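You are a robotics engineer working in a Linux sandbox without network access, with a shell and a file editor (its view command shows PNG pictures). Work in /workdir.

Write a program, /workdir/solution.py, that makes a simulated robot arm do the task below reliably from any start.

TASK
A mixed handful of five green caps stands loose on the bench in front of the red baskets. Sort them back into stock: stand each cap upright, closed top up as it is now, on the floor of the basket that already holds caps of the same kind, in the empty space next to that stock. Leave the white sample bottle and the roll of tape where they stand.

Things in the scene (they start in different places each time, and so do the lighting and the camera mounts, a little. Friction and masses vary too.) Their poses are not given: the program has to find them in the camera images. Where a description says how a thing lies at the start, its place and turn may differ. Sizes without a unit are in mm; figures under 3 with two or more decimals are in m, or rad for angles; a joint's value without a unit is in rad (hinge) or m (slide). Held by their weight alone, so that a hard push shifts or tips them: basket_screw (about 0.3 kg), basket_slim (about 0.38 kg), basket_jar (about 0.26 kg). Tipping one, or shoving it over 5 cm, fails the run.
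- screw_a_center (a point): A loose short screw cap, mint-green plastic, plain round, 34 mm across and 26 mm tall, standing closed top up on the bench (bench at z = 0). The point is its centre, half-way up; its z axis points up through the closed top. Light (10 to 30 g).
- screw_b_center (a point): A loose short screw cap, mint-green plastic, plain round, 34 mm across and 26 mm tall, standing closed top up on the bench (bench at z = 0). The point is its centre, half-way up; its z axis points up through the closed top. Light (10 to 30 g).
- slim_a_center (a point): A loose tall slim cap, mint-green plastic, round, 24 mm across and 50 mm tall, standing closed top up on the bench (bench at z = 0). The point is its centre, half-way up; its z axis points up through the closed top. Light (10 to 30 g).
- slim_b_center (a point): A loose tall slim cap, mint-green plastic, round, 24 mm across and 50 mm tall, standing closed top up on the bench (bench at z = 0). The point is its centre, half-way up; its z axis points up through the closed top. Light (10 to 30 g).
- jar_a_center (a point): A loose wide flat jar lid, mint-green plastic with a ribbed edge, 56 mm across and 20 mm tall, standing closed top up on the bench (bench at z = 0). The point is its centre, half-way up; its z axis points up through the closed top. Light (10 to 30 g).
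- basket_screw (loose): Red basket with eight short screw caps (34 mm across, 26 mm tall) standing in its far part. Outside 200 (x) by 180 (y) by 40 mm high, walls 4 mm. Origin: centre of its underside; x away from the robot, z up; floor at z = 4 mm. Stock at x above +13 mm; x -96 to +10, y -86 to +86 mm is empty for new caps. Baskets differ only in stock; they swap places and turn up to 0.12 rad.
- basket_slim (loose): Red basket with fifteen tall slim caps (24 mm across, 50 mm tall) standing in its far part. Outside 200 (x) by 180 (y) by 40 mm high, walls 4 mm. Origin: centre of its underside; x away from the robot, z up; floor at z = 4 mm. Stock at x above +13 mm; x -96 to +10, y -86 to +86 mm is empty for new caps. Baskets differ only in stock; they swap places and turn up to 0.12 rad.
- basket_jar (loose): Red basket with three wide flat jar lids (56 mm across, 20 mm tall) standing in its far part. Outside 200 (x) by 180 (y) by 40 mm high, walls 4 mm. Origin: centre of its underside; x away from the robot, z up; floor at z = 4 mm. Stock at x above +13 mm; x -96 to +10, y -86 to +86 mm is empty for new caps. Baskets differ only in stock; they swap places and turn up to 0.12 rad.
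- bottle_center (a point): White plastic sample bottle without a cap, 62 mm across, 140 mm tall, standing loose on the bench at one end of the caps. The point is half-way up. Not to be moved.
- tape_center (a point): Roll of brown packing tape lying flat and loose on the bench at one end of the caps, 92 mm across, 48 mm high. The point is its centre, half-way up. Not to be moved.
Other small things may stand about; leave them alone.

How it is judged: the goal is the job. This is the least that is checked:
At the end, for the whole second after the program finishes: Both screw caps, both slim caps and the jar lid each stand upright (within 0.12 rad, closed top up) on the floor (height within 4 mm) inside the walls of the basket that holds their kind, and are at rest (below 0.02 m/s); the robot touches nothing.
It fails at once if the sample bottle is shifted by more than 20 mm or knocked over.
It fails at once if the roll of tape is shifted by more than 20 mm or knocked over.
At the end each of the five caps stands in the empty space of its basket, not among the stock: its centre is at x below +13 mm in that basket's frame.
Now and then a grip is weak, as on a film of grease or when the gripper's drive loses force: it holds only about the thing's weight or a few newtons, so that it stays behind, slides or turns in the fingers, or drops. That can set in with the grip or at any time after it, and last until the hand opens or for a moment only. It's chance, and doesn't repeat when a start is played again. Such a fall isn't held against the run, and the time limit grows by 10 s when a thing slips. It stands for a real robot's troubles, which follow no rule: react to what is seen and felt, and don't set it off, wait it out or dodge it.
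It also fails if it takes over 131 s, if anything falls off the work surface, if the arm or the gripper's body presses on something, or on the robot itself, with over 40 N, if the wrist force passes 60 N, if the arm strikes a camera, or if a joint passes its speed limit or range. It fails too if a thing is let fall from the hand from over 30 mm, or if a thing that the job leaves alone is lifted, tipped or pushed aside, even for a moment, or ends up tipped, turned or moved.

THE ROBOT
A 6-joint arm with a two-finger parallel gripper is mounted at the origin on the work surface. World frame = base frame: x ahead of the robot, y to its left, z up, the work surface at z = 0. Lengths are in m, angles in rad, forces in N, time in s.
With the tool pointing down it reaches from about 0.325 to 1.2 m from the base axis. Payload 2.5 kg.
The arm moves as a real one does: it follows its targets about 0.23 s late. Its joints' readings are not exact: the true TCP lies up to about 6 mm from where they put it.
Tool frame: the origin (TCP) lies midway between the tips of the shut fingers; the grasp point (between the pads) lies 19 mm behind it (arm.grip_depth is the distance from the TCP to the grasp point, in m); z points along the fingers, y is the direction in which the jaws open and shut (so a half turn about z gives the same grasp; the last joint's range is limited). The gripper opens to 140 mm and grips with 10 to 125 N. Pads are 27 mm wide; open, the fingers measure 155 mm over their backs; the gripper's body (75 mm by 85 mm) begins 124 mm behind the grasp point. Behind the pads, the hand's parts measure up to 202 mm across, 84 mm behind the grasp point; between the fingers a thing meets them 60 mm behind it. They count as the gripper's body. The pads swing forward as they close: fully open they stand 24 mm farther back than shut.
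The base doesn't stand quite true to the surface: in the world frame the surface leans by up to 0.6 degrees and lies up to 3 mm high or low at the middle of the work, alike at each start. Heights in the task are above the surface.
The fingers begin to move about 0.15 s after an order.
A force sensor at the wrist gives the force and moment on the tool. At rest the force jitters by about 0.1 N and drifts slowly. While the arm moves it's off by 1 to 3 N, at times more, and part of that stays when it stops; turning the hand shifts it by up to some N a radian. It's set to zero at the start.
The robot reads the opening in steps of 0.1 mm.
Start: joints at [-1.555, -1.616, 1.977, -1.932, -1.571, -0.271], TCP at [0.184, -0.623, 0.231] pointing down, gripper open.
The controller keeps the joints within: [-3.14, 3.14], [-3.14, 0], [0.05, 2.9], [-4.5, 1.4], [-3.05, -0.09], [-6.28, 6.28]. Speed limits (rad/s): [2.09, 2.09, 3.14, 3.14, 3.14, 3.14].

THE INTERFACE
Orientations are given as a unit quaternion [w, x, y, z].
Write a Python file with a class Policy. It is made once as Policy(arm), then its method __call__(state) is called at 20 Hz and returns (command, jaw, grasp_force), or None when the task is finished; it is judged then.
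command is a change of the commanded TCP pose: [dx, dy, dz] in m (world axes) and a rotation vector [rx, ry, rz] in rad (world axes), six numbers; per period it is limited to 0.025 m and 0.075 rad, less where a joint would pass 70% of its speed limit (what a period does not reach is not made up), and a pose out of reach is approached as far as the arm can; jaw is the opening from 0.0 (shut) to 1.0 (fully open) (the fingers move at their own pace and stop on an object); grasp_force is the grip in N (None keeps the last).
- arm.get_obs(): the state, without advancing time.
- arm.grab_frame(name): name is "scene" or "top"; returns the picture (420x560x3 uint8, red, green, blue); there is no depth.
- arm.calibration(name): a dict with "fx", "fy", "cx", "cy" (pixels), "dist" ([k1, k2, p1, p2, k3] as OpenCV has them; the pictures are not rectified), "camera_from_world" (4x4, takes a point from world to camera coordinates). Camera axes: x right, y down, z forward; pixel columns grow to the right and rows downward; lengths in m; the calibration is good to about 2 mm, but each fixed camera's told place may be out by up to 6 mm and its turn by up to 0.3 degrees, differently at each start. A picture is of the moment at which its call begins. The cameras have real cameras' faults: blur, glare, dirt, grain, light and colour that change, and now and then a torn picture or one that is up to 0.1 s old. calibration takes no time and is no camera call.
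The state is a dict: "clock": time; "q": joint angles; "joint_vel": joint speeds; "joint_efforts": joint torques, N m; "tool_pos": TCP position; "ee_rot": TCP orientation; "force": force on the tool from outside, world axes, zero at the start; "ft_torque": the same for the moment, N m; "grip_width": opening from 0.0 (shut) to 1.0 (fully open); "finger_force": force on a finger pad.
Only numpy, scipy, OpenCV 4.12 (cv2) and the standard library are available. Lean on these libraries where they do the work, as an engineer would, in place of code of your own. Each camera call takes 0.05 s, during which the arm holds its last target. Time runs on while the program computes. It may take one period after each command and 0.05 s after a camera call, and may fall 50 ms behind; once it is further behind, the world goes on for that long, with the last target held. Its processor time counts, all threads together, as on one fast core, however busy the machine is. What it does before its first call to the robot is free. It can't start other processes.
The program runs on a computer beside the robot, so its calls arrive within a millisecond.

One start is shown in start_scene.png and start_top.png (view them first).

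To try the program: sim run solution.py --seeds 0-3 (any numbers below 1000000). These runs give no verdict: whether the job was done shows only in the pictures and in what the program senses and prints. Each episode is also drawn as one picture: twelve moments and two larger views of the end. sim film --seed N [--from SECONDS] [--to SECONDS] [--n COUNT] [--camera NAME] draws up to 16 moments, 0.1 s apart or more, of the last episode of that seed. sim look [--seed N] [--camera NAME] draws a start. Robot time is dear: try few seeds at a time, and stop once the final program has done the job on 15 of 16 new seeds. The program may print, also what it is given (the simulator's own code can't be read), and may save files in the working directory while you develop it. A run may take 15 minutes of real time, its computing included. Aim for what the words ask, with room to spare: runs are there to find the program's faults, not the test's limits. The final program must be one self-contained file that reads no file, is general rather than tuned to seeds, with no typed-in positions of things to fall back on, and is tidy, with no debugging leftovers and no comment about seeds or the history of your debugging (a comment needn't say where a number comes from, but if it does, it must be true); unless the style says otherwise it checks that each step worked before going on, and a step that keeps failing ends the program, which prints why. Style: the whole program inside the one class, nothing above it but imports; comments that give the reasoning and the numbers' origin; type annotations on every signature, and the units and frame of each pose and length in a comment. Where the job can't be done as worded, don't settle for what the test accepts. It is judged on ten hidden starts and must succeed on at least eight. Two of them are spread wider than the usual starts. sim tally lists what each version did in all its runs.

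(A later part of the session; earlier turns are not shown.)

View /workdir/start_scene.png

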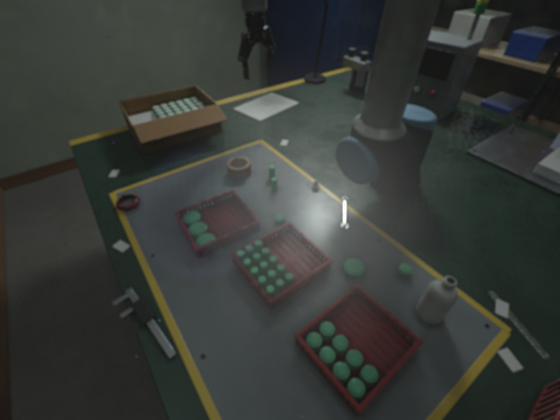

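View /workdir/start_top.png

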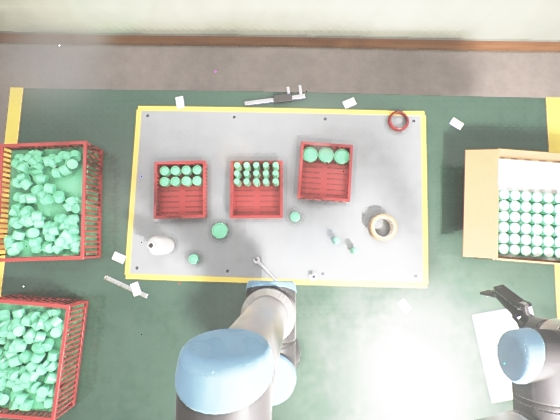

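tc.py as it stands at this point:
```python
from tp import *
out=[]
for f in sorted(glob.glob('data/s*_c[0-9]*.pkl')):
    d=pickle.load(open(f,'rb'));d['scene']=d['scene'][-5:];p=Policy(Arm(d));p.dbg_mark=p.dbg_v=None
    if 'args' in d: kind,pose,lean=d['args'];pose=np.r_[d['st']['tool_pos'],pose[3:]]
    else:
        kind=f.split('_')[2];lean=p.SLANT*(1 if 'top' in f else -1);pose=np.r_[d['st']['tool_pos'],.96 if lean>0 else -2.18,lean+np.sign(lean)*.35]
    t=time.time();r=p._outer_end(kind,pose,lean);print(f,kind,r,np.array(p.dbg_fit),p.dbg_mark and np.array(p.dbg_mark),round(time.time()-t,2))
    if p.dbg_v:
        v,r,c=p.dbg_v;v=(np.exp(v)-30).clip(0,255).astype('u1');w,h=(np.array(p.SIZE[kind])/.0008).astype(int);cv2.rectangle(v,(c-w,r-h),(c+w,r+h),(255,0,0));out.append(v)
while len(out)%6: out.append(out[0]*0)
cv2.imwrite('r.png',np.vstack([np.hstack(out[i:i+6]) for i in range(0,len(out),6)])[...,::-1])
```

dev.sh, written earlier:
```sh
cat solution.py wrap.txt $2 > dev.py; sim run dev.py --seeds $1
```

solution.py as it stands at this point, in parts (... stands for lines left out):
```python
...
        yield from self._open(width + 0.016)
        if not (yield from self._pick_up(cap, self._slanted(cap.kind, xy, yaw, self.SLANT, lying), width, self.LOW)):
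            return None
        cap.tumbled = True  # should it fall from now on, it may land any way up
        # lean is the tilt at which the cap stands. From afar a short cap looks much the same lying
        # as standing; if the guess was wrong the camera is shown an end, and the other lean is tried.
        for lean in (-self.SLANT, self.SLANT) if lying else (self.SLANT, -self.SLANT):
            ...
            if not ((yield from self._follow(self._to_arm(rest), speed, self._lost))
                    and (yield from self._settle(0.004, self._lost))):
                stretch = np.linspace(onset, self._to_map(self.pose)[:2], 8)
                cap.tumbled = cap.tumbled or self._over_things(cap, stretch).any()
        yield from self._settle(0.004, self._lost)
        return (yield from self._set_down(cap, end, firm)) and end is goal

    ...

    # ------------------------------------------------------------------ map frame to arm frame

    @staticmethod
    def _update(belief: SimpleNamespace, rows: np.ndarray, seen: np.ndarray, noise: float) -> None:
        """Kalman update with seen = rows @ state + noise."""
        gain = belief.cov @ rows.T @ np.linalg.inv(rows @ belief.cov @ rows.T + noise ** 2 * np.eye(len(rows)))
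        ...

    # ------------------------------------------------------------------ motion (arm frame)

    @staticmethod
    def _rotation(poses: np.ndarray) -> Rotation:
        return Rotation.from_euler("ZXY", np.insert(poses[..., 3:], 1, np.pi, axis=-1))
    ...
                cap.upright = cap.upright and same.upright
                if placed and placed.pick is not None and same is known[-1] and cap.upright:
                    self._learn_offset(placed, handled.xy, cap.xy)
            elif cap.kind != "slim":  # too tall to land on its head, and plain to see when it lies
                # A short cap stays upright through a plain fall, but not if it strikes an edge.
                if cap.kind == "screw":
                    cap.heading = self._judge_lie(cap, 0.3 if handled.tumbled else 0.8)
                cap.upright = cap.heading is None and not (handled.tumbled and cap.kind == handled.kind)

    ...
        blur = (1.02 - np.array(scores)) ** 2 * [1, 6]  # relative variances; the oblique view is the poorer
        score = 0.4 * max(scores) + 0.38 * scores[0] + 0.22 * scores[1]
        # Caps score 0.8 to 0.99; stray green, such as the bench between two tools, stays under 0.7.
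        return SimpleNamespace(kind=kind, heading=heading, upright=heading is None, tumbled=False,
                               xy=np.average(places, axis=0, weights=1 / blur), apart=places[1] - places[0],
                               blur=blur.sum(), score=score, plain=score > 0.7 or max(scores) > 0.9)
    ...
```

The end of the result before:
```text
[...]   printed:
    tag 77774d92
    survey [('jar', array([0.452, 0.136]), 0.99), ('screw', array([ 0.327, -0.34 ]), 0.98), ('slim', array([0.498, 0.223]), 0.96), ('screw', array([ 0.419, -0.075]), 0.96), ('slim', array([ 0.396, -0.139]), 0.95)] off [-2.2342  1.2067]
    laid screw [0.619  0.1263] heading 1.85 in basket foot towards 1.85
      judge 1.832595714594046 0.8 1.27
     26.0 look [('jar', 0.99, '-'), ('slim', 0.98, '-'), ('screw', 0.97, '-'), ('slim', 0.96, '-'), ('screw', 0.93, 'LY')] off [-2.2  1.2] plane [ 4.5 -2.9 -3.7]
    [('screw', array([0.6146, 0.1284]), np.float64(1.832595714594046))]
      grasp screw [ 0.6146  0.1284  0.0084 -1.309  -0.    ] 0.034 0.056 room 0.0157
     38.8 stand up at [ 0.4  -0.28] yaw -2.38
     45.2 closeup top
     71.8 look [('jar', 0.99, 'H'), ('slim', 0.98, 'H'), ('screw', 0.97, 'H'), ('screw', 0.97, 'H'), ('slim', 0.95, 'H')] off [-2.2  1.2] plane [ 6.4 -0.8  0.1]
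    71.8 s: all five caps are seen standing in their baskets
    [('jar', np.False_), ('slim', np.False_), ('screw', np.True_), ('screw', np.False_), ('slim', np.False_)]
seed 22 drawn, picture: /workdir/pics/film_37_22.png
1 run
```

```bash
cd /workdir; sed -i 's/0.3 if handled.tumbled else 0.8/0.3 if handled.tumbled else 0.6/' solution.py
python3 - <<'E'
s=open('x4a.txt').read()
s=s.replace("        print([(c.kind,real(c)) for c in s.caps])","""        print([(c.kind,real(c)) for c in s.caps])
        next(c for c in s.caps if real(c)).upright=False
        yield from Base2._job(s)""")
open('x5.txt','w').write(s)
open('x6.txt','w').write('''
Base2=Policy
class Policy(Base2):
    def _survey(s):
        super()._survey()
        next(c for c in s.caps if c.kind=='jar').upright=False
''')
E
sh dev.sh 23 x5.txt; sh dev.sh 24 x6.txt; python3 tc.py | tail -20
```

View /workdir/r.png

```text
seed 23: ran (109.37 s, 1.42 s of it while the program computed)
  peaks (forces smoothed over 0.04 s; joint_speed as a share of its limit): {'wrist_N': 10.99, 'joint_speed': 0.49}
  printed:
    tag 05c7c8f1
    survey [('screw', array([0.432, 0.013]), 0.98), ('jar', array([0.386, 0.339]), 0.98), ('screw', array([ 0.495, -0.334]), 0.97), ('slim', array([ 0.538, -0.116]), 0.96), ('slim', array([0.528, 0.153]), 0.94)] off [-2.1999  0.0986]
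    laid slim [0.4247 0.1361] heading 1.73  foot towards 1.73
     25.2 look [('jar', 0.98, '-'), ('screw', 0.98, '-'), ('screw', 0.97, '-'), ('slim', 0.96, '-'), ('slim', 0.95, 'LY')] off [-2.2  0.1] plane [ 6.3 -0.9  2.3]
    [('slim', array([0.4202, 0.1383]), np.float64(1.832595714594046))]
      grasp slim [ 0.4202  0.1383  0.0049 -1.309  -0.    ] 0.024 0.068 room 0.0937
    31.4 s: weak grip on the slim cap on the way
     37.2 look [('jar', 0.98, 'H'), ('screw', 0.98, 'H'), ('screw', 0.97, 'H'), ('slim', 0.96, 'H'), ('slim', 0.96, 'LY')] off [-2.2  0.1] plane [ 6.3 -0.9  2.3]
    37.2 s: the slim cap is not in its place yet
      grasp slim [ 0.4346  0.1567  0.0049 -1.0472 -0.    ] 0.024 0.068 room 0.0653
     47.1 stand up at [0.44 0.16] yaw -1.02
     53.4 closeup top
     77.7 look [('jar', 0.98, 'H'), ('screw', 0.98, 'H'), ('screw', 0.97, 'H'), ('slim', 0.96, 'H'), ('slim', 0.87, 'H')] off [-2.2  0.1] plane [ 6.3 -0.9  2.3]
    77.7 s: all five caps are seen standing in their baskets
    [('jar', np.False_), ('screw', np.False_), ('screw', np.False_), ('slim', np.False_), ('slim', np.True_)]
      grasp slim [ 0.6709  0.1345  0.0089 -1.284  -0.    ] 0.024 0.056 room 0.0177
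     88.4 stand up at [0.52 0.16] yaw -1.67
     95.9 closeup foot
     107.7 look [('jar', 0.98, 'H'), ('screw', 0.98, 'H'), ('screw', 0.97, 'H'), ('slim', 0.96, 'H'), ('slim', 0.87, 'H')] off [-2.2  0.1] plane [ 6.3 -0.9  2.3]
    107.7 s: all five caps are seen standing in their baskets
seed 23 drawn, picture: /workdir/pics/film_38_23.png
1 run
seed 24: ran (94.11 s, 1.36 s of it while the program computed)
  peaks (forces smoothed over 0.04 s; joint_speed as a share of its limit): {'wrist_N': 19.46, 'joint_speed': 0.59}
  printed:
    tag b2c781d6
    survey [('jar', array([0.376, 0.228]), 0.99), ('screw', array([ 0.534, -0.043]), 0.98), ('screw', array([0.376, 0.32 ]), 0.97), ('slim', array([ 0.425, -0.183]), 0.97), ('slim', array([ 0.261, -0.327]), 0.94)] off [ 0.6103 -2.7549]
     24.4 closeup foot
     39.9 look [('screw', 0.98, '-'), ('slim', 0.98, '-'), ('screw', 0.97, '-'), ('jar', 0.96, 'H'), ('slim', 0.95, '-')] off [ 0.6 -2.8] plane [ 6.1 -3.1  3.4]
     53.7 look [('screw', 0.98, '-'), ('slim', 0.98, '-'), ('jar', 0.97, 'H'), ('screw', 0.96, 'H'), ('slim', 0.95, '-')] off [ 6.2 -5.5] plane [ 6.4 -2.6  2.6]
     67.3 look [('screw', 0.98, '-'), ('jar', 0.97, 'H'), ('screw', 0.96, 'H'), ('slim', 0.95, '-'), ('slim', 0.93, 'H')] off [ 7.5 -7.1] plane [ 6.3 -2.7  2.5]
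     81.7 look [('screw', 0.98, '-'), ('jar', 0.97, 'H'), ('screw', 0.96, 'H'), ('slim', 0.94, 'H'), ('slim', 0.93, 'H')] off [ 6.4 -8.8] plane [ 6.2 -3.5  1.9]
     92.4 look [('jar', 0.97, 'H'), ('screw', 0.95, 'H'), ('screw', 0.95, 'H'), ('slim', 0.94, 'H'), ('slim', 0.93, 'H')] off [ 6.6 -9. ] plane [ 6.3 -3.   1.6]
    92.4 s: all five caps are seen standing in their baskets
seed 24 drawn, picture: /workdir/pics/film_39_24.png
1 run
Traceback (most recent call last):
  File "/workdir/tc.py", line 8, in <module>
    t=time.time();r=p._outer_end(kind,pose,lean);print(f,kind,r,np.array(p.dbg_fit),p.dbg_mark and np.array(p.dbg_mark),round(time.time()-t,2))
                                                                         ^^^^^^^^^
AttributeError: 'Policy' object has no attribute 'dbg_fit'
```

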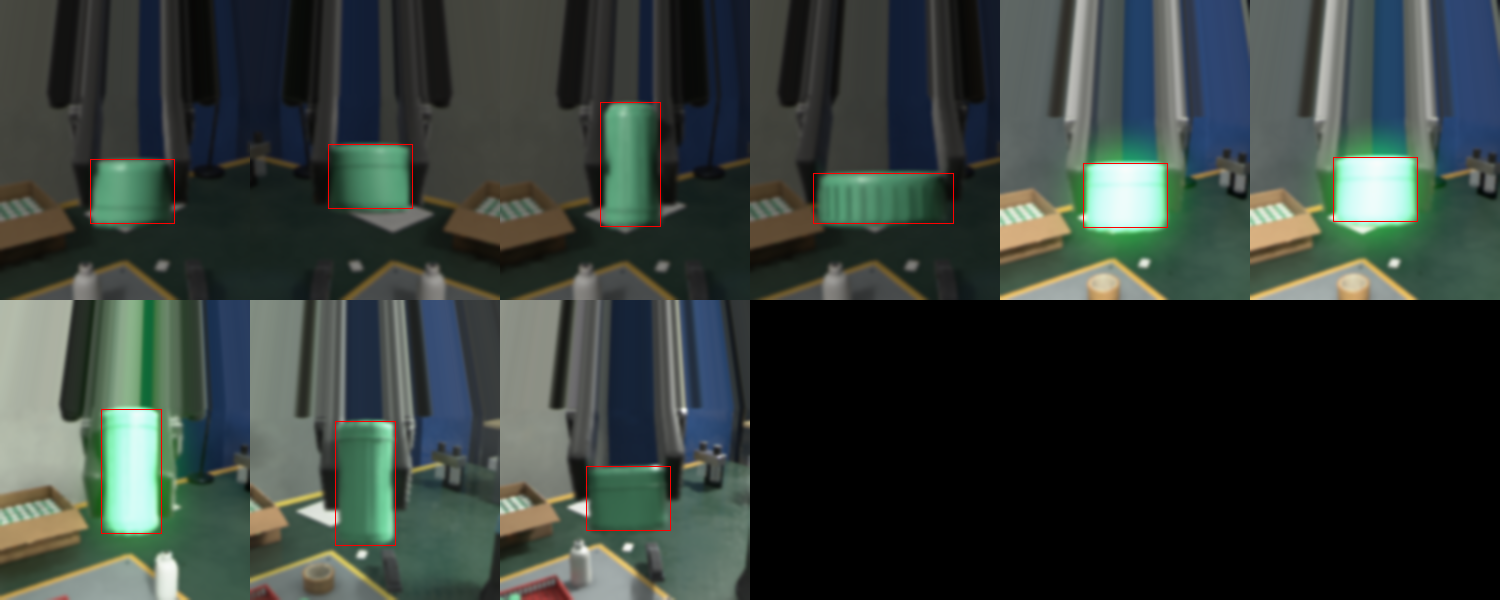

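```bash
cd /workdir; python3 - <<'E'
s=open('solution.py').read()
def R(a,b):
    global s
    assert a in s,a
    s=s.replace(a,b)
R("        cap.tumbled = True  # should it fall from now on, it may land any way up\n","")
R("""                cap.tumbled = cap.tumbled or self._over_things(cap, stretch).any()
""","""                # A short cap stays upright through a plain fall, but may turn over on striking an
                # edge. A slim one is too tall to land on its head, and plain to see when it lies.
                if cap.kind != "slim" and self._over_things(cap, stretch).any():
                    cap.upright = False
""")
a=s.index('            elif cap.kind != "slim":  # too tall');b=s.index("    @staticmethod\n    def _same_cap")
s=s[:a]+'''            else:
                doubtful = cap.kind == handled.kind and not handled.upright
                if cap.kind == "screw":  # the evidence is up to 0.5 for standing caps, 0.9 or more for lying ones
                    cap.heading = self._judge_lie(cap, 0.3 if doubtful else 0.6)
                cap.upright = cap.heading is None and not doubtful

'''+s[b:]
R(" tumbled=False,","")
open('solution.py','w').write(s)
E
cat solution.py | head -420; awk 'length>120{print FILENAME": "FNR": "length}' solution.py; wc solution.py
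```

```bash
cd /workdir; sed -n '421,800p' solution.py
```

```text
from itertools import product
from types import SimpleNamespace
from typing import Any, Callable, Generator, Optional

import cv2
import numpy as np
from scipy import optimize
from scipy.spatial.transform import Rotation


class Policy:
    """Sorts five loose caps into the baskets that hold their kind.

    The arm parks where it started, both cameras survey the bench, one cap is moved, and the
    survey is repeated, until every cap is seen standing in its basket.

    Lengths are in m, angles in rad, forces in N, times in s. There are two frames, a few mm apart:
    - map: the world as the top camera tells it, with z counted from the bench. All things seen,
      and all planning, are in this frame.
    - arm: the world as the joint readings tell it. It differs from the map by self.offset in xy
      (learned from where placed caps turn up) and by the bench's height in z (found by touch).
    A pose is [x, y, z, yaw, tilt] of the TCP. With tilt 0 the tool points down and its x axis has
    the heading yaw; a positive tilt turns it about the jaw axis so that the fingers point forward.
    """

    Steps = Generator[None, None, Any]  # a piece of the job: yields once per control period

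    # From the task's description.
    DT = 0.05
    SIZE = {"jar": (0.056, 0.020), "screw": (0.034, 0.026), "slim": (0.024, 0.050)}  # across, tall
    LOOSE = {"jar": 1, "screw": 2, "slim": 2}
    STOCK = {"jar": 3, "screw": 8, "slim": 15}
    BASKET = np.array([0.100, 0.090])  # half the outside, basket frame
    WALL, FLOOR, STOCK_X = 0.040, 0.004, 0.013  # basket frame
    STROKE = 0.140

    AREA = (0.20, 0.98, -0.64, 0.64)  # x and y range of the bench that is searched, map frame
    GRIP = 11.0  # ample for 30 g, yet a cap pressed on the floor slides before the wrist is hurt
    TIP_GAP = 0.005  # fingertips above the foot of a held cap: a deep grip survives some sliding
    LOW, HIGH = 0.060, 0.170  # travel heights: a cap's foot clears the walls by 15, the bottle by 25 mm
    ROOM = 0.020  # clearance that covers the cameras' and the arm's errors together
    TIGHT = 0.003  # the least clearance, about the error that is left once the offset is learned
    CREEP = 0.0035  # m/s; contact stiffens by about 70 N/mm, and stopping takes two periods
    SLANT = np.pi / 4
    HEADINGS = np.arange(12) * np.pi / 12  # tried for the axis of a lying cap
    TRIES = 4

    def __init__(self, arm: Any) -> None:
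        self.arm = arm
        self.cams = {name: self._camera(name) for name in ("top", "scene")}
        self.state = arm.get_obs()
        self.sent_pos, self.sent_rot = self._measured()  # the commanded pose, arm frame
        self.pose = np.append(self.sent_pos, [self.sent_rot.as_euler("ZYX")[0], 0.0])  # arm frame
        self.park = self.pose.copy()  # here the arm hides none of the work
        self.opening = self.STROKE  # the commanded gap between the pads
        self.span = 0.0  # the gap at which the cap in hand is held
        self.baskets: dict[str, SimpleNamespace] = {}
        self.caps: list[SimpleNamespace] = []
        self.bottle: Optional[np.ndarray] = None  # xy, map frame
        self.tape = np.zeros(2)  # xy, map frame
        self.litter = np.zeros(0)  # see _find_litter
        self.offset = SimpleNamespace(mean=np.zeros(2), cov=np.eye(2) * 0.005 ** 2)
        # The bench in the arm frame: height, and slopes along x and y. The spreads allow for
        # the stated 3 mm and 0.6 degrees of the base plus the 6 mm of the joint readings.
        self.plane = SimpleNamespace(mean=np.zeros(3), cov=np.diag([0.0045, 0.007, 0.007]) ** 2)
        self.job = self._job()

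    def __call__(self, state: dict) -> Optional[tuple[np.ndarray, float, float]]:
        self.state = state
        try:
            next(self.job)
        except StopIteration:
            return None
        except RuntimeError as why:
            self._say(f"giving up: {why}")
            return None
        # Cut the step to the controller's limits here, so that the commanded pose stays known.
        shift = self.pose[:3] - self.sent_pos
        turn = (self._rotation(self.pose) * self.sent_rot.inv()).as_rotvec()
        shift *= 0.0245 / max(np.linalg.norm(shift), 0.0245)
        turn *= 0.074 / max(np.linalg.norm(turn), 0.074)
        self.sent_pos = self.sent_pos + shift
        self.sent_rot = Rotation.from_rotvec(turn) * self.sent_rot
        return np.append(shift, turn), self.opening / self.STROKE, self.GRIP

    # ------------------------------------------------------------------ the job

    def _job(self) -> Steps:
        self._survey()
        failures = 0
        while todo := [cap for cap in self.caps if not self._is_home(cap)]:
            # The cap with most room goes first, which makes room for the others. Among equals
            # the widest does: it forgives most while the offset is still unknown.
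            grasps = [self._plan_grasp(cap) for cap in todo]
            grasp = max(grasps, key=lambda g: g.merit + 0.05 * self.SIZE[g.cap.kind][0])
            kind = grasp.cap.kind
            if grasp.room < self.TIGHT:
                raise RuntimeError(f"there is no room for the fingers around the {kind} cap")
            placed = yield from self._transfer(grasp)
            yield from self._travel(self.park)
            self._look(grasp.cap, placed)
            if sum(not self._is_home(cap) for cap in self.caps) < len(todo):
                failures = 0
                continue
            failures += 1
            self._say(f"the {kind} cap is not in its place yet")
            if failures == self.TRIES:
                raise RuntimeError(f"{self.TRIES} tries in a row brought no cap home")
        self._say("all five caps are seen standing in their baskets")

    def _transfer(self, grasp: SimpleNamespace) -> Steps:
        """Takes a cap to its basket; one that is not surely upright goes by way of a free spot.

        If it was felt to land there, returns the slot (pose, map frame) and, for a plain move,
        the poses of pick and drop (arm frame); else None.
        """
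        cap = grasp.cap
        yaw = grasp.pose[3]
        goal = self._plan_slot(cap, self._yaws(yaw), 0.0, yaw) if cap.upright else self._plan_yard(grasp)
        way = self._plan_route(grasp.pose, goal, self.LOW, grasp.span, cap)
        yield from self._reach(grasp)
        pick = self.pose.copy()
        if not ((yield from self._pick_up(cap, grasp.pose, grasp.span, way[0, 2]))
                and (yield from self._carry(cap, way, grasp.pose, goal))):
            return None
        if cap.upright:
            return SimpleNamespace(pick=pick, drop=self.pose.copy(), slot=goal)
        if grasp.span != self.SIZE[cap.kind][0]:  # it was held by its ends: look, and grip it anew
            return None
        slot = yield from self._stand_up(cap, goal[:2] - grasp.shift * self._turn(goal[3])[:, 0], goal[3])
        return None if slot is None else SimpleNamespace(pick=None, drop=None, slot=slot)

    def _stand_up(self, cap: SimpleNamespace, xy: np.ndarray, yaw: float) -> Steps:
        """Rights a cap that rests between the open fingers at xy (map frame), and takes it home.

        Gripped at a slant of 45 degrees, a cap lies with the hand leaning one way and stands with it
        leaning the other way, on its outer end. If that end is its top, it is laid down and gripped
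        from the other side. Returns the pose (map frame) at which it was left in the basket, or None.
        """
        width, lying = self.SIZE[cap.kind][0], cap.heading is not None
        yield from self._open(width + 0.016)
        if not (yield from self._pick_up(cap, self._slanted(cap.kind, xy, yaw, self.SLANT, lying), width, self.LOW)):
            return None
        # lean is the tilt at which the cap stands. From afar a short cap looks much the same lying
        # as standing; if the guess was wrong the camera is shown an end, and the other lean is tried.
        for lean in (-self.SLANT, self.SLANT) if lying else (self.SLANT, -self.SLANT):
            outer = yield from self._inspect(cap, xy, yaw, lean)
            if self._lost():
                self._say(f"the {cap.kind} cap slipped out")
                return None
            if outer:
                break
        else:
            self._say(f"the {cap.kind} cap sits askew in the fingers")
            lean = -self.SLANT
        down = self._slanted(cap.kind, xy, yaw, -lean, True)
        if outer != "foot":
            yield from self._swing_over(down)
            if not (yield from self._set_down(cap, down, not self._weak())) or not outer:
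                return None
            yield from self._open(width + 0.016)
            if not (yield from self._pick_up(cap, self._slanted(cap.kind, xy, yaw, lean, True), width, self.LOW)):
                return None
            lean = -lean
        slot = self._plan_slot(cap, self.park[3] + np.linspace(-np.pi, np.pi, 37), lean, yaw)
        yield from self._swing_over(slot)
        return slot if (yield from self._set_down(cap, slot, not self._weak())) else None

    def _inspect(self, cap: SimpleNamespace, xy: np.ndarray, yaw: float, lean: float) -> Steps:
        """Holds the cap side-on before the scene camera and comes back over xy (map frame).

        Returns what its outer end is, "foot" or "top"; None if it is not seen side-on.
        """
        cam = self.cams["scene"]
        ahead = np.linalg.solve(cam.matrix[:, :3], [280, 210, 1])
        bearing = np.arctan2(ahead[1], ahead[0])
        # 0.35 rad below the lens is well inside the picture, and 0.17 m gives 0.6 mm per pixel.
        # The fingers point at the camera, so the rest of the arm is farther away from it.
        dip = 0.35
        tcp = cam.eye + 0.17 * np.append(np.cos(dip) * self._turn(bearing)[:, 0], -np.sin(dip))
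        heading = bearing + np.pi * (lean > 0)
        show = np.append(tcp, [heading, lean + np.sign(lean) * dip])
        # The hand is turned while upright; it leans only on the way up.
        above = np.append(xy, [self.HIGH, heading, 0.0])
        yield from self._follow(self._to_arm(np.array([np.append(xy, [self.HIGH, yaw, 0.0]), above, show])), 0.35)
        yield from self._settle(0.001)
        outer = self._outer_end(cap.kind, show, lean)
        yield from self._follow([self._to_arm(above)], 0.35)
        return outer

    def _swing_over(self, pose: np.ndarray) -> Steps:
        """Brings the hand above pose (map frame) with the pose's slant, upright and high on the way."""
        here = self._to_map(self.pose)
        ends = [np.append(end[:2], [self.HIGH, end[3], 0.0]) for end in (here, pose)]
        yield from self._follow(self._to_arm(np.array([*ends, self._lifted(pose, self.HIGH)])), 0.3)
        yield from self._settle(0.01)
        yield from self._move(self._to_arm(self._lifted(pose, self.LOW + pose[2])), 0.25, 0.004)

    def _reach(self, grasp: SimpleNamespace) -> Steps:
        """Brings the open fingers down around a cap, to the height at which they are to close."""
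        pose, swing = grasp.pose, self._swing(grasp.opening)
        self.opening = grasp.opening
        yield from self._travel(self._to_arm(self._lifted(pose, self.LOW + 0.015)))
        yield from self._settle(0.006)
        doubt = self._bench(pose)[1]
        ground = self._ground(pose[:2])
        if doubt > 0.0013:
            above = self._to_arm(self._lifted(pose, ground + 3 * doubt - swing))
            yield from self._move(above, 0.2)
            touched = yield from self._creep(7 * doubt)
            if touched is None:
                raise RuntimeError("the fingertips found no bench beside the cap")
            self._learn_bench(pose, touched + swing - ground)
        yield from self._follow([self._to_arm(pose)], 0.2)

    def _pick_up(self, cap: SimpleNamespace, pose: np.ndarray, span: float, height: float) -> Steps:
        """Grips the cap, span across, at pose and lifts it to height (map frame). Returns whether it is held.

        A grip that is felt to be weak is given up: the cap goes back down and is gripped afresh.
        """
        self.span = span
        for _ in range(self.TRIES):
            yield from self._move(self._to_arm(pose), 0.1, 0.0015)
            # Closing gently lets the first pad slide the cap to the middle without knocking it over.
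            yield from self._slide_jaws(span - 0.008, 0.1)
            self.opening = 0.0
            for _ in range(8):
                yield
                if not self._weak():
                    break
            if abs(self._width() - span) > 0.004:
                self._say(f"the fingers closed to {self._width() * 1000:.0f} mm, not on the {cap.kind} cap")
                yield from self._open(self._width() + 0.012)
                return False
            if (yield from self._follow([self._to_arm(self._lifted(pose, height))], 0.2, self._weak)):
                return True
            self._say(f"weak grip on the {cap.kind} cap")
            yield from self._halt()
            if not (yield from self._set_down(cap, pose, False)):
                return False
        raise RuntimeError(f"the grip on the {cap.kind} cap stays weak")

    def _open(self, opening: float) -> Steps:
        yield from self._slide_jaws(opening, 0.08)
        for _ in range(20):
            if self._width() > opening - 0.002:
                return
            yield
        raise RuntimeError("the hand does not open")

    def _carry(self, cap: SimpleNamespace, way: np.ndarray, start: np.ndarray, goal: np.ndarray) -> Steps:
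        """Carries the lifted cap along the way to goal (map frame). Returns whether it was left there.

        If the grip is felt to weaken, the cap is set down at the nearest free spot of the way.
        """
        # A slim cap that lands upright at over 0.29 m/s has the energy to roll over its edge.
        speed = 0.22 if cap.kind == "slim" else 0.30
        end = goal
        firm = yield from self._follow(self._to_arm(way), speed, self._weak)
        if not firm:
            self._say(f"weak grip on the {cap.kind} cap on the way")
            onset = self.state["tool_pos"][:2] - self.offset.mean
            end, rest = self._plan_refuge(cap, way, start, goal)
            if not ((yield from self._follow(self._to_arm(rest), speed, self._lost))
                    and (yield from self._settle(0.004, self._lost))):
                stretch = np.linspace(onset, self._to_map(self.pose)[:2], 8)
                # A short cap stays upright through a plain fall, but may turn over on striking an
                # edge. A slim one is too tall to land on its head, and plain to see when it lies.
                if cap.kind != "slim" and self._over_things(cap, stretch).any():
                    cap.upright = False
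        yield from self._settle(0.004, self._lost)
        return (yield from self._set_down(cap, end, firm)) and end is goal

    def _set_down(self, cap: SimpleNamespace, pose: np.ndarray, firm: bool) -> Steps:
        """Lowers the cap at pose (map frame) until it is felt to rest, and lets go. False if it fell."""
        doubt = self._bench(pose)[1] + 0.002 * (pose[4] != 0)  # a slant turns errors in xy into height
        hover = self._to_arm(self._lifted(pose, pose[2] + max(2 * doubt, 0.002)))
        # While the tips are above this height (arm frame) a sliding cap can get out from between
        # them, and they would shut and come down on its top: so a weak grip is lowered slowly.
        exposed = hover[2] + self.SIZE[cap.kind][cap.heading is None] + 0.005
        rest = self.state["force"][2]

        def stopped() -> bool:  # the force reading is off by up to 3 N or so while moving
            return self.state["force"][2] - rest > 7.0 or self._lost()

        def risky() -> bool:
            return stopped() or (self._weak() and self.state["tool_pos"][2] > exposed)

        if self.pose[2] > hover[2]:
            quick = firm or self.pose[2] < exposed
            if not (quick and (yield from self._descend(hover, 0.13, risky))):
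                firm = False
                yield from self._descend(hover, 0.035, stopped)
        if not self._lost():
            firm = firm and abs(self.state["finger_force"] - self.GRIP) < 1.0
            # A weakly held cap gives no force: it slides back up until the tips meet the floor.
            touched = yield from self._creep(max(self.pose[2] - hover[2], 0) + 5 * doubt + 2 * self.TIP_GAP)
            if touched is None:
                raise RuntimeError(f"no floor was felt under the {cap.kind} cap")
            if firm and cap.upright and abs(touched - self._to_arm(pose)[2]) < 3 * doubt:
                self._learn_bench(pose, touched - pose[2])
            yield from self._move(self._lifted(self.pose, touched + 0.0005), 0.1, 0.001)
        if self._lost():
            self._say(f"the {cap.kind} cap slipped out")
            return False
        yield from self._open(self.span + 0.012)
        return True

    def _say(self, text: str) -> None:
        print(f"{self.state['clock']:.1f} s: {text}")

    def _is_home(self, cap: SimpleNamespace) -> bool:
        basket = self.baskets[cap.kind]
        x = ((cap.xy - basket.xy) @ self._turn(basket.yaw))[0]
        return cap.upright and self._basket_gap(basket, cap.xy) < -0.008 and x < self.STOCK_X - 0.008

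    # ------------------------------------------------------------------ map frame to arm frame

    @staticmethod
    def _update(belief: SimpleNamespace, rows: np.ndarray, seen: np.ndarray, noise: float) -> None:
        """Kalman update with seen = rows @ state + noise."""
        gain = belief.cov @ rows.T @ np.linalg.inv(rows @ belief.cov @ rows.T + noise ** 2 * np.eye(len(rows)))
        belief.mean = belief.mean + gain @ (seen - rows @ belief.mean)
        belief.cov = belief.cov - gain @ rows @ belief.cov

    def _plane_row(self, pose: np.ndarray) -> np.ndarray:
        middle = np.mean(np.reshape(self.AREA, (2, 2)), axis=1)
        return np.append(1.0, pose[:2] - middle)

    def _bench(self, pose: np.ndarray) -> tuple[float, float]:
        """The bench's height (arm frame) below a pose, and its standard deviation."""
        row = self._plane_row(pose)
        return row @ self.plane.mean, np.sqrt(row @ self.plane.cov @ row + 0.0005 ** 2)

    def _learn_bench(self, pose: np.ndarray, height: float) -> None:
        self._update(self.plane, self._plane_row(pose)[None], np.array([height]), 0.0008)

    def _learn_offset(self, placed: SimpleNamespace, was: np.ndarray, now: np.ndarray) -> None:
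        """Learns the offset from where a cap was seen before and after a move (xy, map frame).

        The jaws centre the cap along their own axis; across it, the cap keeps the error it was
        picked with, which turns with the hand.
        """
        before, after = (self._turn(pose[3])[:, 0] for pose in (placed.pick, placed.drop))
        kept = np.outer(after, before)
        seen = now - placed.drop[:2] - kept @ (was - placed.pick[:2])
        self._update(self.offset, kept - np.eye(2), seen, 0.0035)

    def _to_arm(self, poses: np.ndarray) -> np.ndarray:
        """One pose or several, from the map frame to the arm frame."""
        height = np.apply_along_axis(self._plane_row, -1, poses) @ self.plane.mean
        moved = np.array(poses, float)
        moved[..., :2] += self.offset.mean
        moved[..., 2] += height
        return moved

    def _to_map(self, pose: np.ndarray) -> np.ndarray:
        return 2 * pose - self._to_arm(pose)

    # ------------------------------------------------------------------ motion (arm frame)

    @staticmethod
    def _rotation(poses: np.ndarray) -> Rotation:
        return Rotation.from_euler("ZXY", np.insert(poses[..., 3:], 1, np.pi, axis=-1))

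    @staticmethod
    def _lifted(pose: np.ndarray, z: float) -> np.ndarray:
        """The pose with its height replaced, in the same frame."""
        return np.array([pose[0], pose[1], z, pose[3], pose[4]])

    @staticmethod
    def _swing(opening: float) -> float:
        """How far the tips stand behind the TCP: 100 mm links, giving the stated 24 mm when open."""
        return 0.1 * (np.cos(0.049) - np.sqrt(1 - (opening / 0.2 - 0.049) ** 2))

    def _measured(self) -> tuple[np.ndarray, Rotation]:
        return np.array(self.state["tool_pos"]), Rotation.from_quat(self.state["ee_rot"], scalar_first=True)

    def _width(self) -> float:
        return self.state["grip_width"] * self.STROKE

    def _weak(self) -> bool:
        return self.state["finger_force"] < 0.65 * self.GRIP

    def _lost(self) -> bool:
        return self._width() < self.span - 0.003

    def _slide_jaws(self, opening: float, speed: float) -> Steps:
        start = self._width()
        for self.opening in np.linspace(start, opening, int(abs(opening - start) / speed / self.DT) + 2)[1:]:
            yield

    def _follow(self, poses: Any, speed: float, alarm: Callable[[], bool] = lambda: False) -> Steps:
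        """Runs through the poses with a trapezoid of speed. Returns False if the alarm cut it short."""
        path = np.vstack([self.pose, poses])
        step = np.diff(path, axis=0)
        # 1.2 rad/s of the hand plus 0.9 rad/s about the base stay under 70 % of the joints' limits.
        spans = np.max([np.linalg.norm(step[:, :3], axis=1) / speed, np.linalg.norm(step[:, 3:], axis=1) / 1.2,
                        np.abs(np.diff(np.arctan2(path[:, 1], path[:, 0]))) / 0.9], axis=0)
        times = np.append(0.0, np.cumsum(spans + 1e-9))
        cruise = int(times[-1] / self.DT) + 1
        ramp = min(6, cruise)
        for time in np.convolve(np.ones(cruise), np.ones(ramp)).cumsum() * times[-1] / cruise / ramp:
            if alarm():
                return False
            self.pose = np.array([np.interp(time, times, column) for column in path.T])
            yield
        return True

    def _settle(self, tolerance: float, alarm: Callable[[], bool] = lambda: False) -> Steps:
        """Waits for the arm to catch up. Returns False if the alarm cut it short."""
        for period in range(60):
            if alarm():
                return False
            pos, rot = self._measured()
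            askew = (rot * self._rotation(self.pose).inv()).magnitude()
            if np.linalg.norm(pos - self.pose[:3]) < tolerance and askew < 10 * tolerance + 0.005:
                return True
            if period == 25:  # the lag is long past: the controller dropped a part of some command
                self.sent_pos, self.sent_rot = pos, rot
solution.py: 518: 123
solution.py: 558: 133
solution.py: 563: 130
solution.py: 566: 128
solution.py: 677: 121
solution.py: 945: 125
solution.py: 963: 125
 1060  7932 64376 solution.py
```

```text
            yield
        raise RuntimeError(f"the arm does not get to {self.pose.round(3)}")

    def _move(self, pose: np.ndarray, speed: float, tolerance: float = 0.0007) -> Steps:
        yield from self._follow([pose], speed)
        yield from self._settle(tolerance)

    def _halt(self, rise: float = 0.0) -> Steps:
        """Stops sooner than the lag would, by calling the target back to where the arm is."""
        self.pose = self._lifted(self.pose, self.state["tool_pos"][2] + rise)
        yield

    def _descend(self, pose: np.ndarray, speed: float, alarm: Callable[[], bool]) -> Steps:
        """Goes down to the pose. If the alarm sounds, backs off instead and returns False."""
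        if (yield from self._follow([pose], speed, alarm)) and (yield from self._settle(0.0007, alarm)):
            return True
        height = self.state["tool_pos"][2]
        yield from self._halt(0.012)
        yield from self._move(self._lifted(self.pose, height + 0.002), 0.1, 0.001)
        return False

    def _creep(self, depth: float) -> Steps:
        """Feels its way down by at most depth. Returns the TCP's height at contact, or None."""
        forces = [self.state["force"][2]]
        for _ in range(int(depth / self.CREEP / self.DT) + 1):
            self.pose = self._lifted(self.pose, self.pose[2] - self.CREEP * self.DT)
            yield
            if self.state["force"][2] - np.median(forces[-20:]) > 2.5:
                touched = self.state["tool_pos"][2]
                yield from self._halt(0.004)
                return touched
            forces.append(self.state["force"][2])
        return None

    def _travel(self, goal: np.ndarray) -> Steps:
        """Takes the empty hand straight up and then over to goal (arm frame)."""
        if self.pose[4] != 0:
            raised = self._lifted(self.pose, max(self.HIGH, self.pose[2]))
            yield from self._follow([raised, raised * [1, 1, 1, 1, 0]], 0.25)
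        start = self._to_map(self.pose)
        way = self._plan_route(start, self._to_map(goal), self.LOW + 0.025, self.opening, None)
        yield from self._follow([self._to_arm(way[0])], 0.35)
        if self.state["tool_pos"][2] < self.pose[2] - 0.02:
            yield from self._settle(0.02)
        yield from self._follow(self._to_arm(way), 0.47)
        yield from self._settle(0.02)

    # ------------------------------------------------------------------ planning (map frame)

    def _ground(self, xy: np.ndarray) -> float:
        """The height of what a cap at xy stands on."""
        return self.FLOOR if any(self._basket_gap(b, xy) < 0 for b in self.baskets.values()) else 0.0

    def _obstacles(self, skip: Optional[SimpleNamespace]) -> np.ndarray:
        """Points on the upper edges and sides of everything on the bench but the cap skip."""
        points = [self._bottle_shape(), self._cylinder(self.bottle, 0.031, 0.06, 0.085),
                  self._cylinder(self.tape, 0.046, 0.024, 0.048)]
        u, one = np.linspace(-1, 1, 21), np.ones(21)
        rim = np.vstack([np.column_stack(side) for side in ((u, one), (u, -one), (one, u), (-one, u))])
        stock = np.dstack(np.meshgrid(np.linspace(self.STOCK_X, 0.096, 5), u[::2] * 0.086)).reshape(-1, 2)
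        for kind, basket in self.baskets.items():
            turn = self._turn(basket.yaw).T
            points.append(self._at(basket.xy + rim * (self.BASKET - 0.002) @ turn, self.WALL))
            points.append(self._at(basket.xy + stock @ turn, self.FLOOR + self.SIZE[kind][1]))
        points += [self._cap_shape(cap.kind, cap.xy, cap.heading) for cap in self.caps if cap is not skip]
        return np.vstack(points)

    def _room(self, points: np.ndarray, poses: np.ndarray, opening: float, load: float = 0.0) -> np.ndarray:
        """For each pose, the gap between the points and the hand, holding a thing load across.

        The hand is four boxes (fingers, linkage, body, wrist), each running on backwards without end,
        so that the gap also holds for the way in along the tool's axis.
        """
        reach = 0.2 + np.abs(poses[:, 4]).max() / 2
        near = ((points[:, :2] > poses[:, :2].min(0) - reach) & (points[:, :2] < poses[:, :2].max(0) + reach)).all(1)
        local = (points[near] - poses[:, None, :3]) @ self._rotation(poses).as_matrix()
        x, y, back = np.abs(local[..., 0]), np.abs(local[..., 1]), -local[..., 2]
        boxes = ((0.0135, opening / 2 + 0.008, -1.0), (0.020, max(opening / 2 + 0.031, 0.065), 0.070),
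                 (0.038, 0.065, 0.143), (0.060, 0.065, 0.220))  # half thickness, half width, start behind the TCP
        gaps = [np.sqrt(np.maximum(x - hx, 0) ** 2 + np.maximum(y - hy, 0) ** 2 + np.maximum(z - back, 0) ** 2)
                for hx, hy, z in boxes]
        gaps.append(np.hypot(x, y) - load / 2)
        return np.min(gaps, axis=(0, 2), initial=1.0)

    def _yaws(self, near: float) -> np.ndarray:
        """Half a turn of headings around near; kept close to the start's, far from the wrist's stops."""
        middle = np.clip(near, self.park[3] - np.pi / 2, self.park[3] + np.pi / 2)
        return middle + np.linspace(-np.pi / 2, np.pi / 2, 25)

    def _plan_grasp(self, cap: SimpleNamespace) -> SimpleNamespace:
        """The heading, opening and sideways shift that leave most room around the fingers."""
        width, height = self.SIZE[cap.kind]
        points = self._obstacles(cap)
        if cap.heading is None:
            yaws = self._yaws(self.pose[3])
            grips = [(width, yaws, 0.0)]
        else:  # by its sides, or failing that by its ends, which costs one more move
            square = (cap.heading + np.array([0, np.pi / 2]) - self.park[3] + np.pi / 2) % np.pi + self.park[3] - np.pi / 2
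            grips = [(width, square[:1], 0.0), (height, square[1:], 0.008)]
        options = []
        for (span, yaws, cost), margin, shift in product(grips, (0.022, 0.016, 0.011, 0.007), (0.0, -0.007, 0.007)):
            along = np.column_stack([np.cos(yaws), np.sin(yaws)])
            z = self._ground(cap.xy) + self.TIP_GAP - self._swing(span)
            poses = np.column_stack([self._at(cap.xy + shift * along, z), yaws, 0 * yaws])
            room = self._room(points, poses, span + 2 * margin)  # margin lies between each pad and the cap
            tips = [cap.xy + side * (span / 2 + margin + 0.004) * along[:, ::-1] * [-1, 1] + end * along
                    for side, end in product((-1, 1), (-0.012, 0.0, 0.012))]
            litter = self._sample(self.cams["top"], self.litter, self._at(np.array(tips), 0.005)).max(0)
            merit = (np.minimum(room, margin) + 0.05 * np.minimum(room, 0.04) - 0.4 * abs(shift) - cost
                     - 0.005 * litter - 0.0005 * np.abs(yaws - self.pose[3]) - (room < self.TIGHT))
            best = merit.argmax()
            options.append(SimpleNamespace(cap=cap, pose=poses[best], span=span, opening=span + 2 * margin,
                                           shift=shift, room=room[best], merit=merit[best]))
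        return max(options, key=lambda option: option.merit)

    def _slanted(self, kind: str, xy: np.ndarray, yaw: float, tilt: float, lying: bool) -> np.ndarray:
        """The pose that holds a cap, resting at xy, at a slant.

        The TCP is equally far from the cap's outer end and from its side, so that a pad's corner
        (13.5 mm off the middle) stays TIP_GAP above the ground whether the cap lies or stands.
        """
        inset = self.TIP_GAP + 0.0135 * np.sin(self.SLANT)
        forward = (self.SIZE[kind][lying] / 2 - inset) * np.sign(tilt)
        return np.append(xy + forward * self._turn(yaw)[:, 0], [self._ground(xy) + inset, yaw, tilt])

    def _slant_room(self, cap: SimpleNamespace, poses: np.ndarray) -> np.ndarray:
        """Room for slanted poses and the way down to them; none where the wrist would come near the base."""
        points, width = self._obstacles(cap), self.SIZE[cap.kind][0]
        room = np.minimum(*(self._room(points, poses + [0, 0, up, 0, 0], width + 0.016, width) for up in (0.0, 0.025)))
        wrists = poses[:, :3] - self._rotation(poses).apply([0, 0, 0.38])  # the wrist joint is 0.38 m behind the TCP
        return room * (np.abs(np.linalg.norm(wrists[:, :2], axis=1) - 0.73) < 0.27)

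    def _plan_yard(self, grasp: SimpleNamespace) -> np.ndarray:
        """A pose on bare bench, near the cap, with room to lean the hand either way."""
        cap, grid = grasp.cap, self._grid(0.04).reshape(-1, 2)
        radii = np.linalg.norm(grid, axis=1)
        spots = grid[self._before_baskets(grid, 0.04) & (radii > 0.42) & (radii < 0.6) & (grid[:, 0] > 0.35)]
        spots = spots[self._sample(self.cams["top"], cv2.dilate(self.litter, np.ones((15, 15))), self._at(spots[None], 0.0))[0] == 0]
        best, best_merit = None, 0.0
        for xy in spots[np.argsort(np.linalg.norm(spots - cap.xy, axis=1))]:
            # Leaning at right angles to the arm keeps the wrist at an easy distance from the base.
            yaws = np.arctan2(xy[1], xy[0]) - np.pi / 2 + np.linspace(-0.4, 0.4, 5)
            poses = np.array([self._slanted(cap.kind, xy, yaw, tilt, True) for tilt in (-self.SLANT, self.SLANT) for yaw in yaws])
            room = self._slant_room(cap, poses).reshape(2, -1).min(0)
            if room.max() > best_merit:
                best, best_merit = np.append(xy, [self.TIP_GAP - self._swing(grasp.span), yaws[room.argmax()], 0.0]), room.max()
            if best_merit > 1.5 * self.ROOM:
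                break
        if best_merit < self.ROOM / 2:
            raise RuntimeError(f"there is no free spot on which to right the {cap.kind} cap")
        return best

    def _plan_slot(self, cap: SimpleNamespace, yaws: np.ndarray, tilt: float, now: float) -> np.ndarray:
        """The pose at which to let go of the cap: in the empty space, with room for its fellow."""
        basket, width = self.baskets[cap.kind], self.SIZE[cap.kind][0]
        aside = 0.040 if self.LOOSE[cap.kind] > 1 else 0.0
        spots = np.array(list(product((-0.042, -0.030, -0.054), (0.0, -0.04, 0.04, -0.055, 0.055))))  # basket frame
        astray = np.repeat(np.hypot(spots[:, 0] + 0.042, np.abs(spots[:, 1]) - aside), len(yaws))
        places = list(product(basket.xy + spots @ self._turn(basket.yaw).T, yaws))
        if tilt:
            poses = np.array([self._slanted(cap.kind, xy, yaw, tilt, False) for xy, yaw in places])
            room = self._slant_room(cap, poses)
        else:
            poses = np.array([[*xy, self.FLOOR + self.TIP_GAP - self._swing(width), yaw, 0.0] for xy, yaw in places])
            room = self._room(self._obstacles(cap), poses, width + 0.012, width)
        turn = np.abs(poses[:, 3] - now)  # from the hand's heading at the pick
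        # Only a turn between picking and placing shows the offset across the jaws.
        curious = 0.002 * np.minimum(turn, 1.2) * (np.trace(self.offset.cov) > 0.004 ** 2)
        best = np.argmax(np.minimum(room, self.ROOM) - 0.2 * astray - 0.0005 * turn + curious - (room < 0.005)
                         - 0.003 * np.linalg.norm(poses[:, :2] - cap.xy, axis=1))
        if room[best] < 0.005:
            raise RuntimeError(f"there is no room in the {cap.kind} basket")
        return poses[best]

    def _plan_route(self, start: np.ndarray, goal: np.ndarray, height: float, opening: float,
                    cap: Optional[SimpleNamespace]) -> np.ndarray:
        """Poses along an arc from above start to above goal, at least height up.

        A cap is carried low and, as far as can be, over bare bench, where a fall does least harm.
        Only if no arc gets around the bottle does the way lead over it.
        """
        points = self._obstacles(cap)
        load = 0.0 if cap is None else opening if cap.heading is None else max(self.SIZE[cap.kind])
        u = np.linspace(0, 1, 25)[:, None]
        chord = goal[:2] - start[:2]
        normal = self._turn(np.pi / 2) @ chord / max(np.linalg.norm(chord), 1e-6)
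        for z in (height, height + 0.015, self.HIGH):
            ends = np.array([self._lifted(pose, max(z, pose[2])) for pose in (start, goal)])
            tall = points[points[:, 2] > z - 0.017]
            # A way that starts or ends beside the bottle cannot have more room than its ends.
            needed = np.clip(self._room(tall, ends, opening, load).min() - 0.002, 0.012, self.ROOM + 0.005)
            ways = []
            for along in (0.0, -0.3, 0.3):
                for aside in np.linspace(-0.36, 0.36, 13):
                    way = ends[0] + u * (ends[1] - ends[0])
                    way[:, :2] += 2 * u * (1 - u) * (along * chord + aside * normal)
                    steps = np.linalg.norm(np.diff(way[:, :2], axis=0), axis=1)
                    risk = self._over_things(cap, way[1:, :2]) if cap else 0.0
                    radii = np.linalg.norm(way[:, :2], axis=1)
                    if radii.min() > min(0.42, radii[0], radii[-1]) - 0.02:  # stay clear of the base
                        ways.append((np.sum(steps * (1 + 3 * risk)), way))
            for _, way in sorted(ways, key=lambda entry: entry[0]):
                if self._room(tall, way, opening, load).min() >= needed:
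                    return way
        raise RuntimeError("there is no free way for the hand")

    def _over_things(self, cap: SimpleNamespace, xy: np.ndarray) -> np.ndarray:
        """For each xy, whether the cap would hit something, or a wrong basket, if it fell there."""
        margin = self.SIZE[cap.kind][0] / 2 + 0.012
        discs = [(self.tape, 0.046)] + [(c.xy, self.SIZE[c.kind][0] / 2) for c in self.caps if c is not cap]
        over = [np.linalg.norm(xy - centre, axis=1) < radius + margin for centre, radius in discs]
        for kind, basket in self.baskets.items():
            gap = self._basket_gap(basket, xy)
            empty = (gap < -margin) & (((xy - basket.xy) @ self._turn(basket.yaw))[:, 0] < self.STOCK_X - margin)
            over.append((gap < margin) & ~(empty & (kind == cap.kind)))
        return np.any(over, axis=0)

    def _plan_refuge(self, cap: SimpleNamespace, way: np.ndarray, start: np.ndarray,
                     goal: np.ndarray) -> tuple[np.ndarray, np.ndarray]:
        """The nearest pose under the way at which the cap can be set down, and the way to above it."""
        below = np.array([self._lifted(pose, self.TIP_GAP - self._swing(self.span)) for pose in way])
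        free = self._room(self._obstacles(cap), below, self.span + 0.012, self.span) > 0.015
        free &= [self._ground(pose[:2]) == 0 for pose in way]
        free[[0, -1]] = True
        distance = np.linalg.norm(way[:, :2] - self._to_map(self.pose)[:2], axis=1)
        here, there = distance.argmin(), np.where(free, distance, np.inf).argmin()
        rest = way[here:there + 1] if there >= here else way[there:here + 1][::-1]
        return {0: start, len(way) - 1: goal}.get(there, below[there]), rest

    # ------------------------------------------------------------------ geometry (map frame)

    @staticmethod
    def _turn(yaw: float) -> np.ndarray:
        return np.array([[np.cos(yaw), -np.sin(yaw)], [np.sin(yaw), np.cos(yaw)]])

    @staticmethod
    def _at(xy: np.ndarray, z: Any) -> np.ndarray:
        return np.concatenate([xy, np.broadcast_to(z, xy.shape[:-1])[..., None]], axis=-1)

    def _grid(self, cell: float) -> np.ndarray:
        x0, x1, y0, y1 = self.AREA
        return np.dstack(np.meshgrid(np.arange(x0, x1, cell), np.arange(y0, y1, cell), indexing="ij"))

    def _cylinder(self, xy: np.ndarray, radius: float, low: float, high: float) -> np.ndarray:
        angles = np.linspace(0, 2 * np.pi, 20, endpoint=False)
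        ring = xy + radius * np.column_stack([np.cos(angles), np.sin(angles)])
        return np.vstack([self._at(ring, low), self._at(ring, high)])

    def _box(self, xy: np.ndarray, yaw: float, near: float, height: float) -> np.ndarray:
        """The corners of a basket's part beyond x = near (basket frame)."""
        far, half = self.BASKET
        corners = xy + np.array([[near, -half], [near, half], [far, half], [far, -half]]) @ self._turn(yaw).T
        return np.vstack([self._at(corners, 0.0), self._at(corners, height)])

    def _bottle_shape(self) -> np.ndarray:
        """Body and neck; the shoulder's height and the neck's radius are read off the pictures."""
        return np.vstack([self._cylinder(self.bottle, 0.031, 0.0, 0.11), self._cylinder(self.bottle, 0.016, 0.12, 0.14)])

    def _cap_shape(self, kind: str, xy: np.ndarray, heading: Optional[float]) -> np.ndarray:
        """Points on both rims of a cap: standing (heading None), or lying with its axis that way."""
        width, height = self.SIZE[kind]
        ground = self._ground(xy)
        if heading is None:
            return self._cylinder(xy, width / 2, ground, ground + height)
        body = self._cylinder(np.zeros(2), width / 2, -height / 2, height / 2)
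        return self._at(xy + body[:, [2, 0]] @ self._turn(heading).T, body[:, 1] + ground + width / 2)

    def _basket_gap(self, basket: SimpleNamespace, xy: np.ndarray) -> np.ndarray:
        """The distance from xy to the basket's outside; negative within."""
        beyond = np.abs((xy - basket.xy) @ self._turn(basket.yaw)) - self.BASKET
        return np.linalg.norm(np.maximum(beyond, 0), axis=-1) + np.minimum(beyond.max(-1), 0)

    def _before_baskets(self, xy: np.ndarray, margin: float) -> np.ndarray:
        """Whether xy is on the robot's side of the row of baskets, and margin clear of each."""
        row = max(basket.xy[0] for basket in self.baskets.values())
        return np.all([self._basket_gap(b, xy) > margin for b in self.baskets.values()], axis=0) & (xy[..., 0] < row)

    # ------------------------------------------------------------------ cameras

    def _camera(self, name: str) -> SimpleNamespace:
        """A pinhole model for undistorted pictures: matrix takes the map to pixels, eye is its place."""
        told = self.arm.calibration(name)
        lens = np.array([[told["fx"], 0, told["cx"]], [0, told["fy"], told["cy"]], [0, 0, 1.0]])
        pose = np.asarray(told["camera_from_world"])
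        maps = cv2.initUndistortRectifyMap(lens, np.asarray(told["dist"]), None, lens, (560, 420), cv2.CV_32FC1)
        return SimpleNamespace(name=name, matrix=lens @ pose[:3], eye=-pose[:3, :3].T @ pose[:3, 3], maps=maps)

    @staticmethod
    def _pixels(cam: SimpleNamespace, points: np.ndarray) -> np.ndarray:
        scaled = points @ cam.matrix[:, :3].T + cam.matrix[:, 3]
        return scaled[..., :2] / scaled[..., 2:]

    @staticmethod
    def _on_plane(cam: SimpleNamespace, pixel: np.ndarray, z: float) -> np.ndarray:
        ray = np.linalg.solve(cam.matrix[:, :3], np.append(pixel, 1.0))
        return (cam.eye + ray * (z - cam.eye[2]) / ray[2])[:2]

    def _sample(self, cam: SimpleNamespace, image: np.ndarray, points: np.ndarray) -> np.ndarray:
        """The image's values at a two-dimensional array of points."""
        where = self._pixels(cam, points).astype(np.float32)
        return cv2.remap(image, where, None, cv2.INTER_LINEAR, borderMode=cv2.BORDER_REPLICATE)

    def _photo(self, cam: SimpleNamespace, frames: int) -> np.ndarray:
        """An undistorted picture. Leaving out each pixel's extremes gets rid of a torn or old frame."""
        stack = np.array([self.arm.grab_frame(cam.name) for _ in range(frames)])
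        image = (stack.sum(0, dtype=np.float32) - stack.max(0) - stack.min(0)) / (frames - 2)
        return cv2.remap(image, *cam.maps, cv2.INTER_CUBIC)

    def _expose(self, frames: int) -> None:
        """Takes both pictures, balances them on the grey mat and splits them into the things' colours."""
        for cam in self.cams.values():
            image = self._photo(cam, frames)
            mat = self._sample(cam, image, self._at(self._grid(0.02)[4:-6, 6:-6], 0.0)).reshape(-1, 3)
            tint = np.median(mat / (mat.mean(1, keepdims=True) + 1), axis=0)
            burnt = np.clip((image.min(2, keepdims=True) - 200) / 55, 0, 1)  # clipped white has no tint
            cam.image = (image * 150 / np.median(mat) / (tint + burnt * (1 - tint))).astype(np.float32)
            r, g, b = cv2.split(cam.image)
            mint = np.clip(np.minimum(g - r, 4 * (g - b) + 80), 0, None)  # green, but not the arm's blue
            # Against a red floor, g - r eats into a cap's edge; g - b is nil on red as on grey.
            cam.green = np.maximum(mint, np.minimum(1.2 * (g - b), cv2.dilate(mint, np.ones((3, 3)))))
            cam.red = np.clip(np.minimum(r - g, 2 * (r - g) - 2 * (g - b)), 0, None)
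            cam.brown = np.clip(np.minimum(r - b, 2 * (g - b)), 0, None)
            cam.grey = (r + g + b) / 3

    def _outline(self, cam: SimpleNamespace, points: np.ndarray, corner: np.ndarray, shape: tuple) -> np.ndarray:
        """The share of each pixel that the points' hull covers, in a window starting at corner."""
        hull = cv2.convexHull((self._pixels(cam, points) - corner).astype(np.float32))
        fine = np.zeros((4 * shape[0], 4 * shape[1]), np.uint8)
        cv2.fillConvexPoly(fine, np.round((4 * hull + 1.5) * 16).astype(np.int32), 255, cv2.LINE_8, 4)
        return cv2.resize(fine, shape[::-1], interpolation=cv2.INTER_AREA).astype(np.float32) / 255

    def _match(self, cam: SimpleNamespace, feature: np.ndarray, points: np.ndarray, reach: int,
               hidden: Optional[np.ndarray] = None, rim: bool = False) -> tuple[float, np.ndarray]:
        """Slides a body's silhouette up to reach pixels over a feature image.

        Returns the best score (1 is perfect) and the body's shift in xy. hidden is a body in front
        of it; with rim, only the step across the silhouette's edge counts, not what is inside.
        """
        pixels = self._pixels(cam, points)
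        corner = np.floor(pixels.min(0)).astype(int) - 4
        w, h = (int(n) for n in np.ceil(pixels.max(0)) + 5 - corner)
        shape = self._outline(cam, points, corner, (h, w))
        if hidden is not None:
            shape *= 1 - self._outline(cam, hidden, corner, (h, w))
        if shape.sum() < 8:
            return 0.0, np.zeros(2)
        shape = cv2.GaussianBlur(shape, (0, 0), 0.7)
        patch = cv2.getRectSubPix(feature, (w + 2 * reach, h + 2 * reach), tuple(corner + [(w - 1) / 2, (h - 1) / 2]))
        if rim:
            shape -= cv2.GaussianBlur(shape, (0, 0), 2.5, borderType=cv2.BORDER_CONSTANT)
            fit = cv2.matchTemplate(patch, shape - shape.mean(), cv2.TM_CCORR) / (np.abs(shape).sum() / 2)
        else:
            fit = cv2.matchTemplate(patch, shape, cv2.TM_CCOEFF_NORMED)
        _, score, _, (u, v) = cv2.minMaxLoc(fit[1:-1, 1:-1])
        shift = np.array([u + self._vertex(*fit[v + 1, u:u + 3]), v + self._vertex(*fit[v:v + 3, u + 1])]) + 1 - reach
        centre = points.mean(0)
        return score, self._on_plane(cam, self._pixels(cam, centre) + shift, centre[2]) - centre[:2]

    @staticmethod
    def _vertex(left: float, middle: float, right: float) -> float:
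        """Where the parabola through three neighbouring scores peaks, in pixels from the middle."""
        return float(np.clip(0.5 * (right - left) / max(2 * middle - left - right, 1e-6), -1, 1))

    # ------------------------------------------------------------------ finding things (map frame)

    def _survey(self) -> None:
        """The first look: finds everything, and shifts the scene camera to agree with the top one."""
        for _ in range(self.TRIES):
            self._expose(5)
            self.baskets = self._find_baskets()
            self.caps = self._find_caps(None) if self.baskets else []
            if len(self.caps) == sum(self.LOOSE.values()):
                break
        else:
            raise RuntimeError("three baskets and five loose caps are not all to be seen")
        apart = np.average([cap.apart for cap in self.caps], axis=0, weights=[1 / cap.blur for cap in self.caps])
        scene = self.cams["scene"]
        scene.matrix[:, 3] += scene.matrix[:, :2] @ apart
        scene.eye[:2] -= apart
        self.offset.mean = 0.35 * apart  # the truth lies between the two; the oblique view counts less
```

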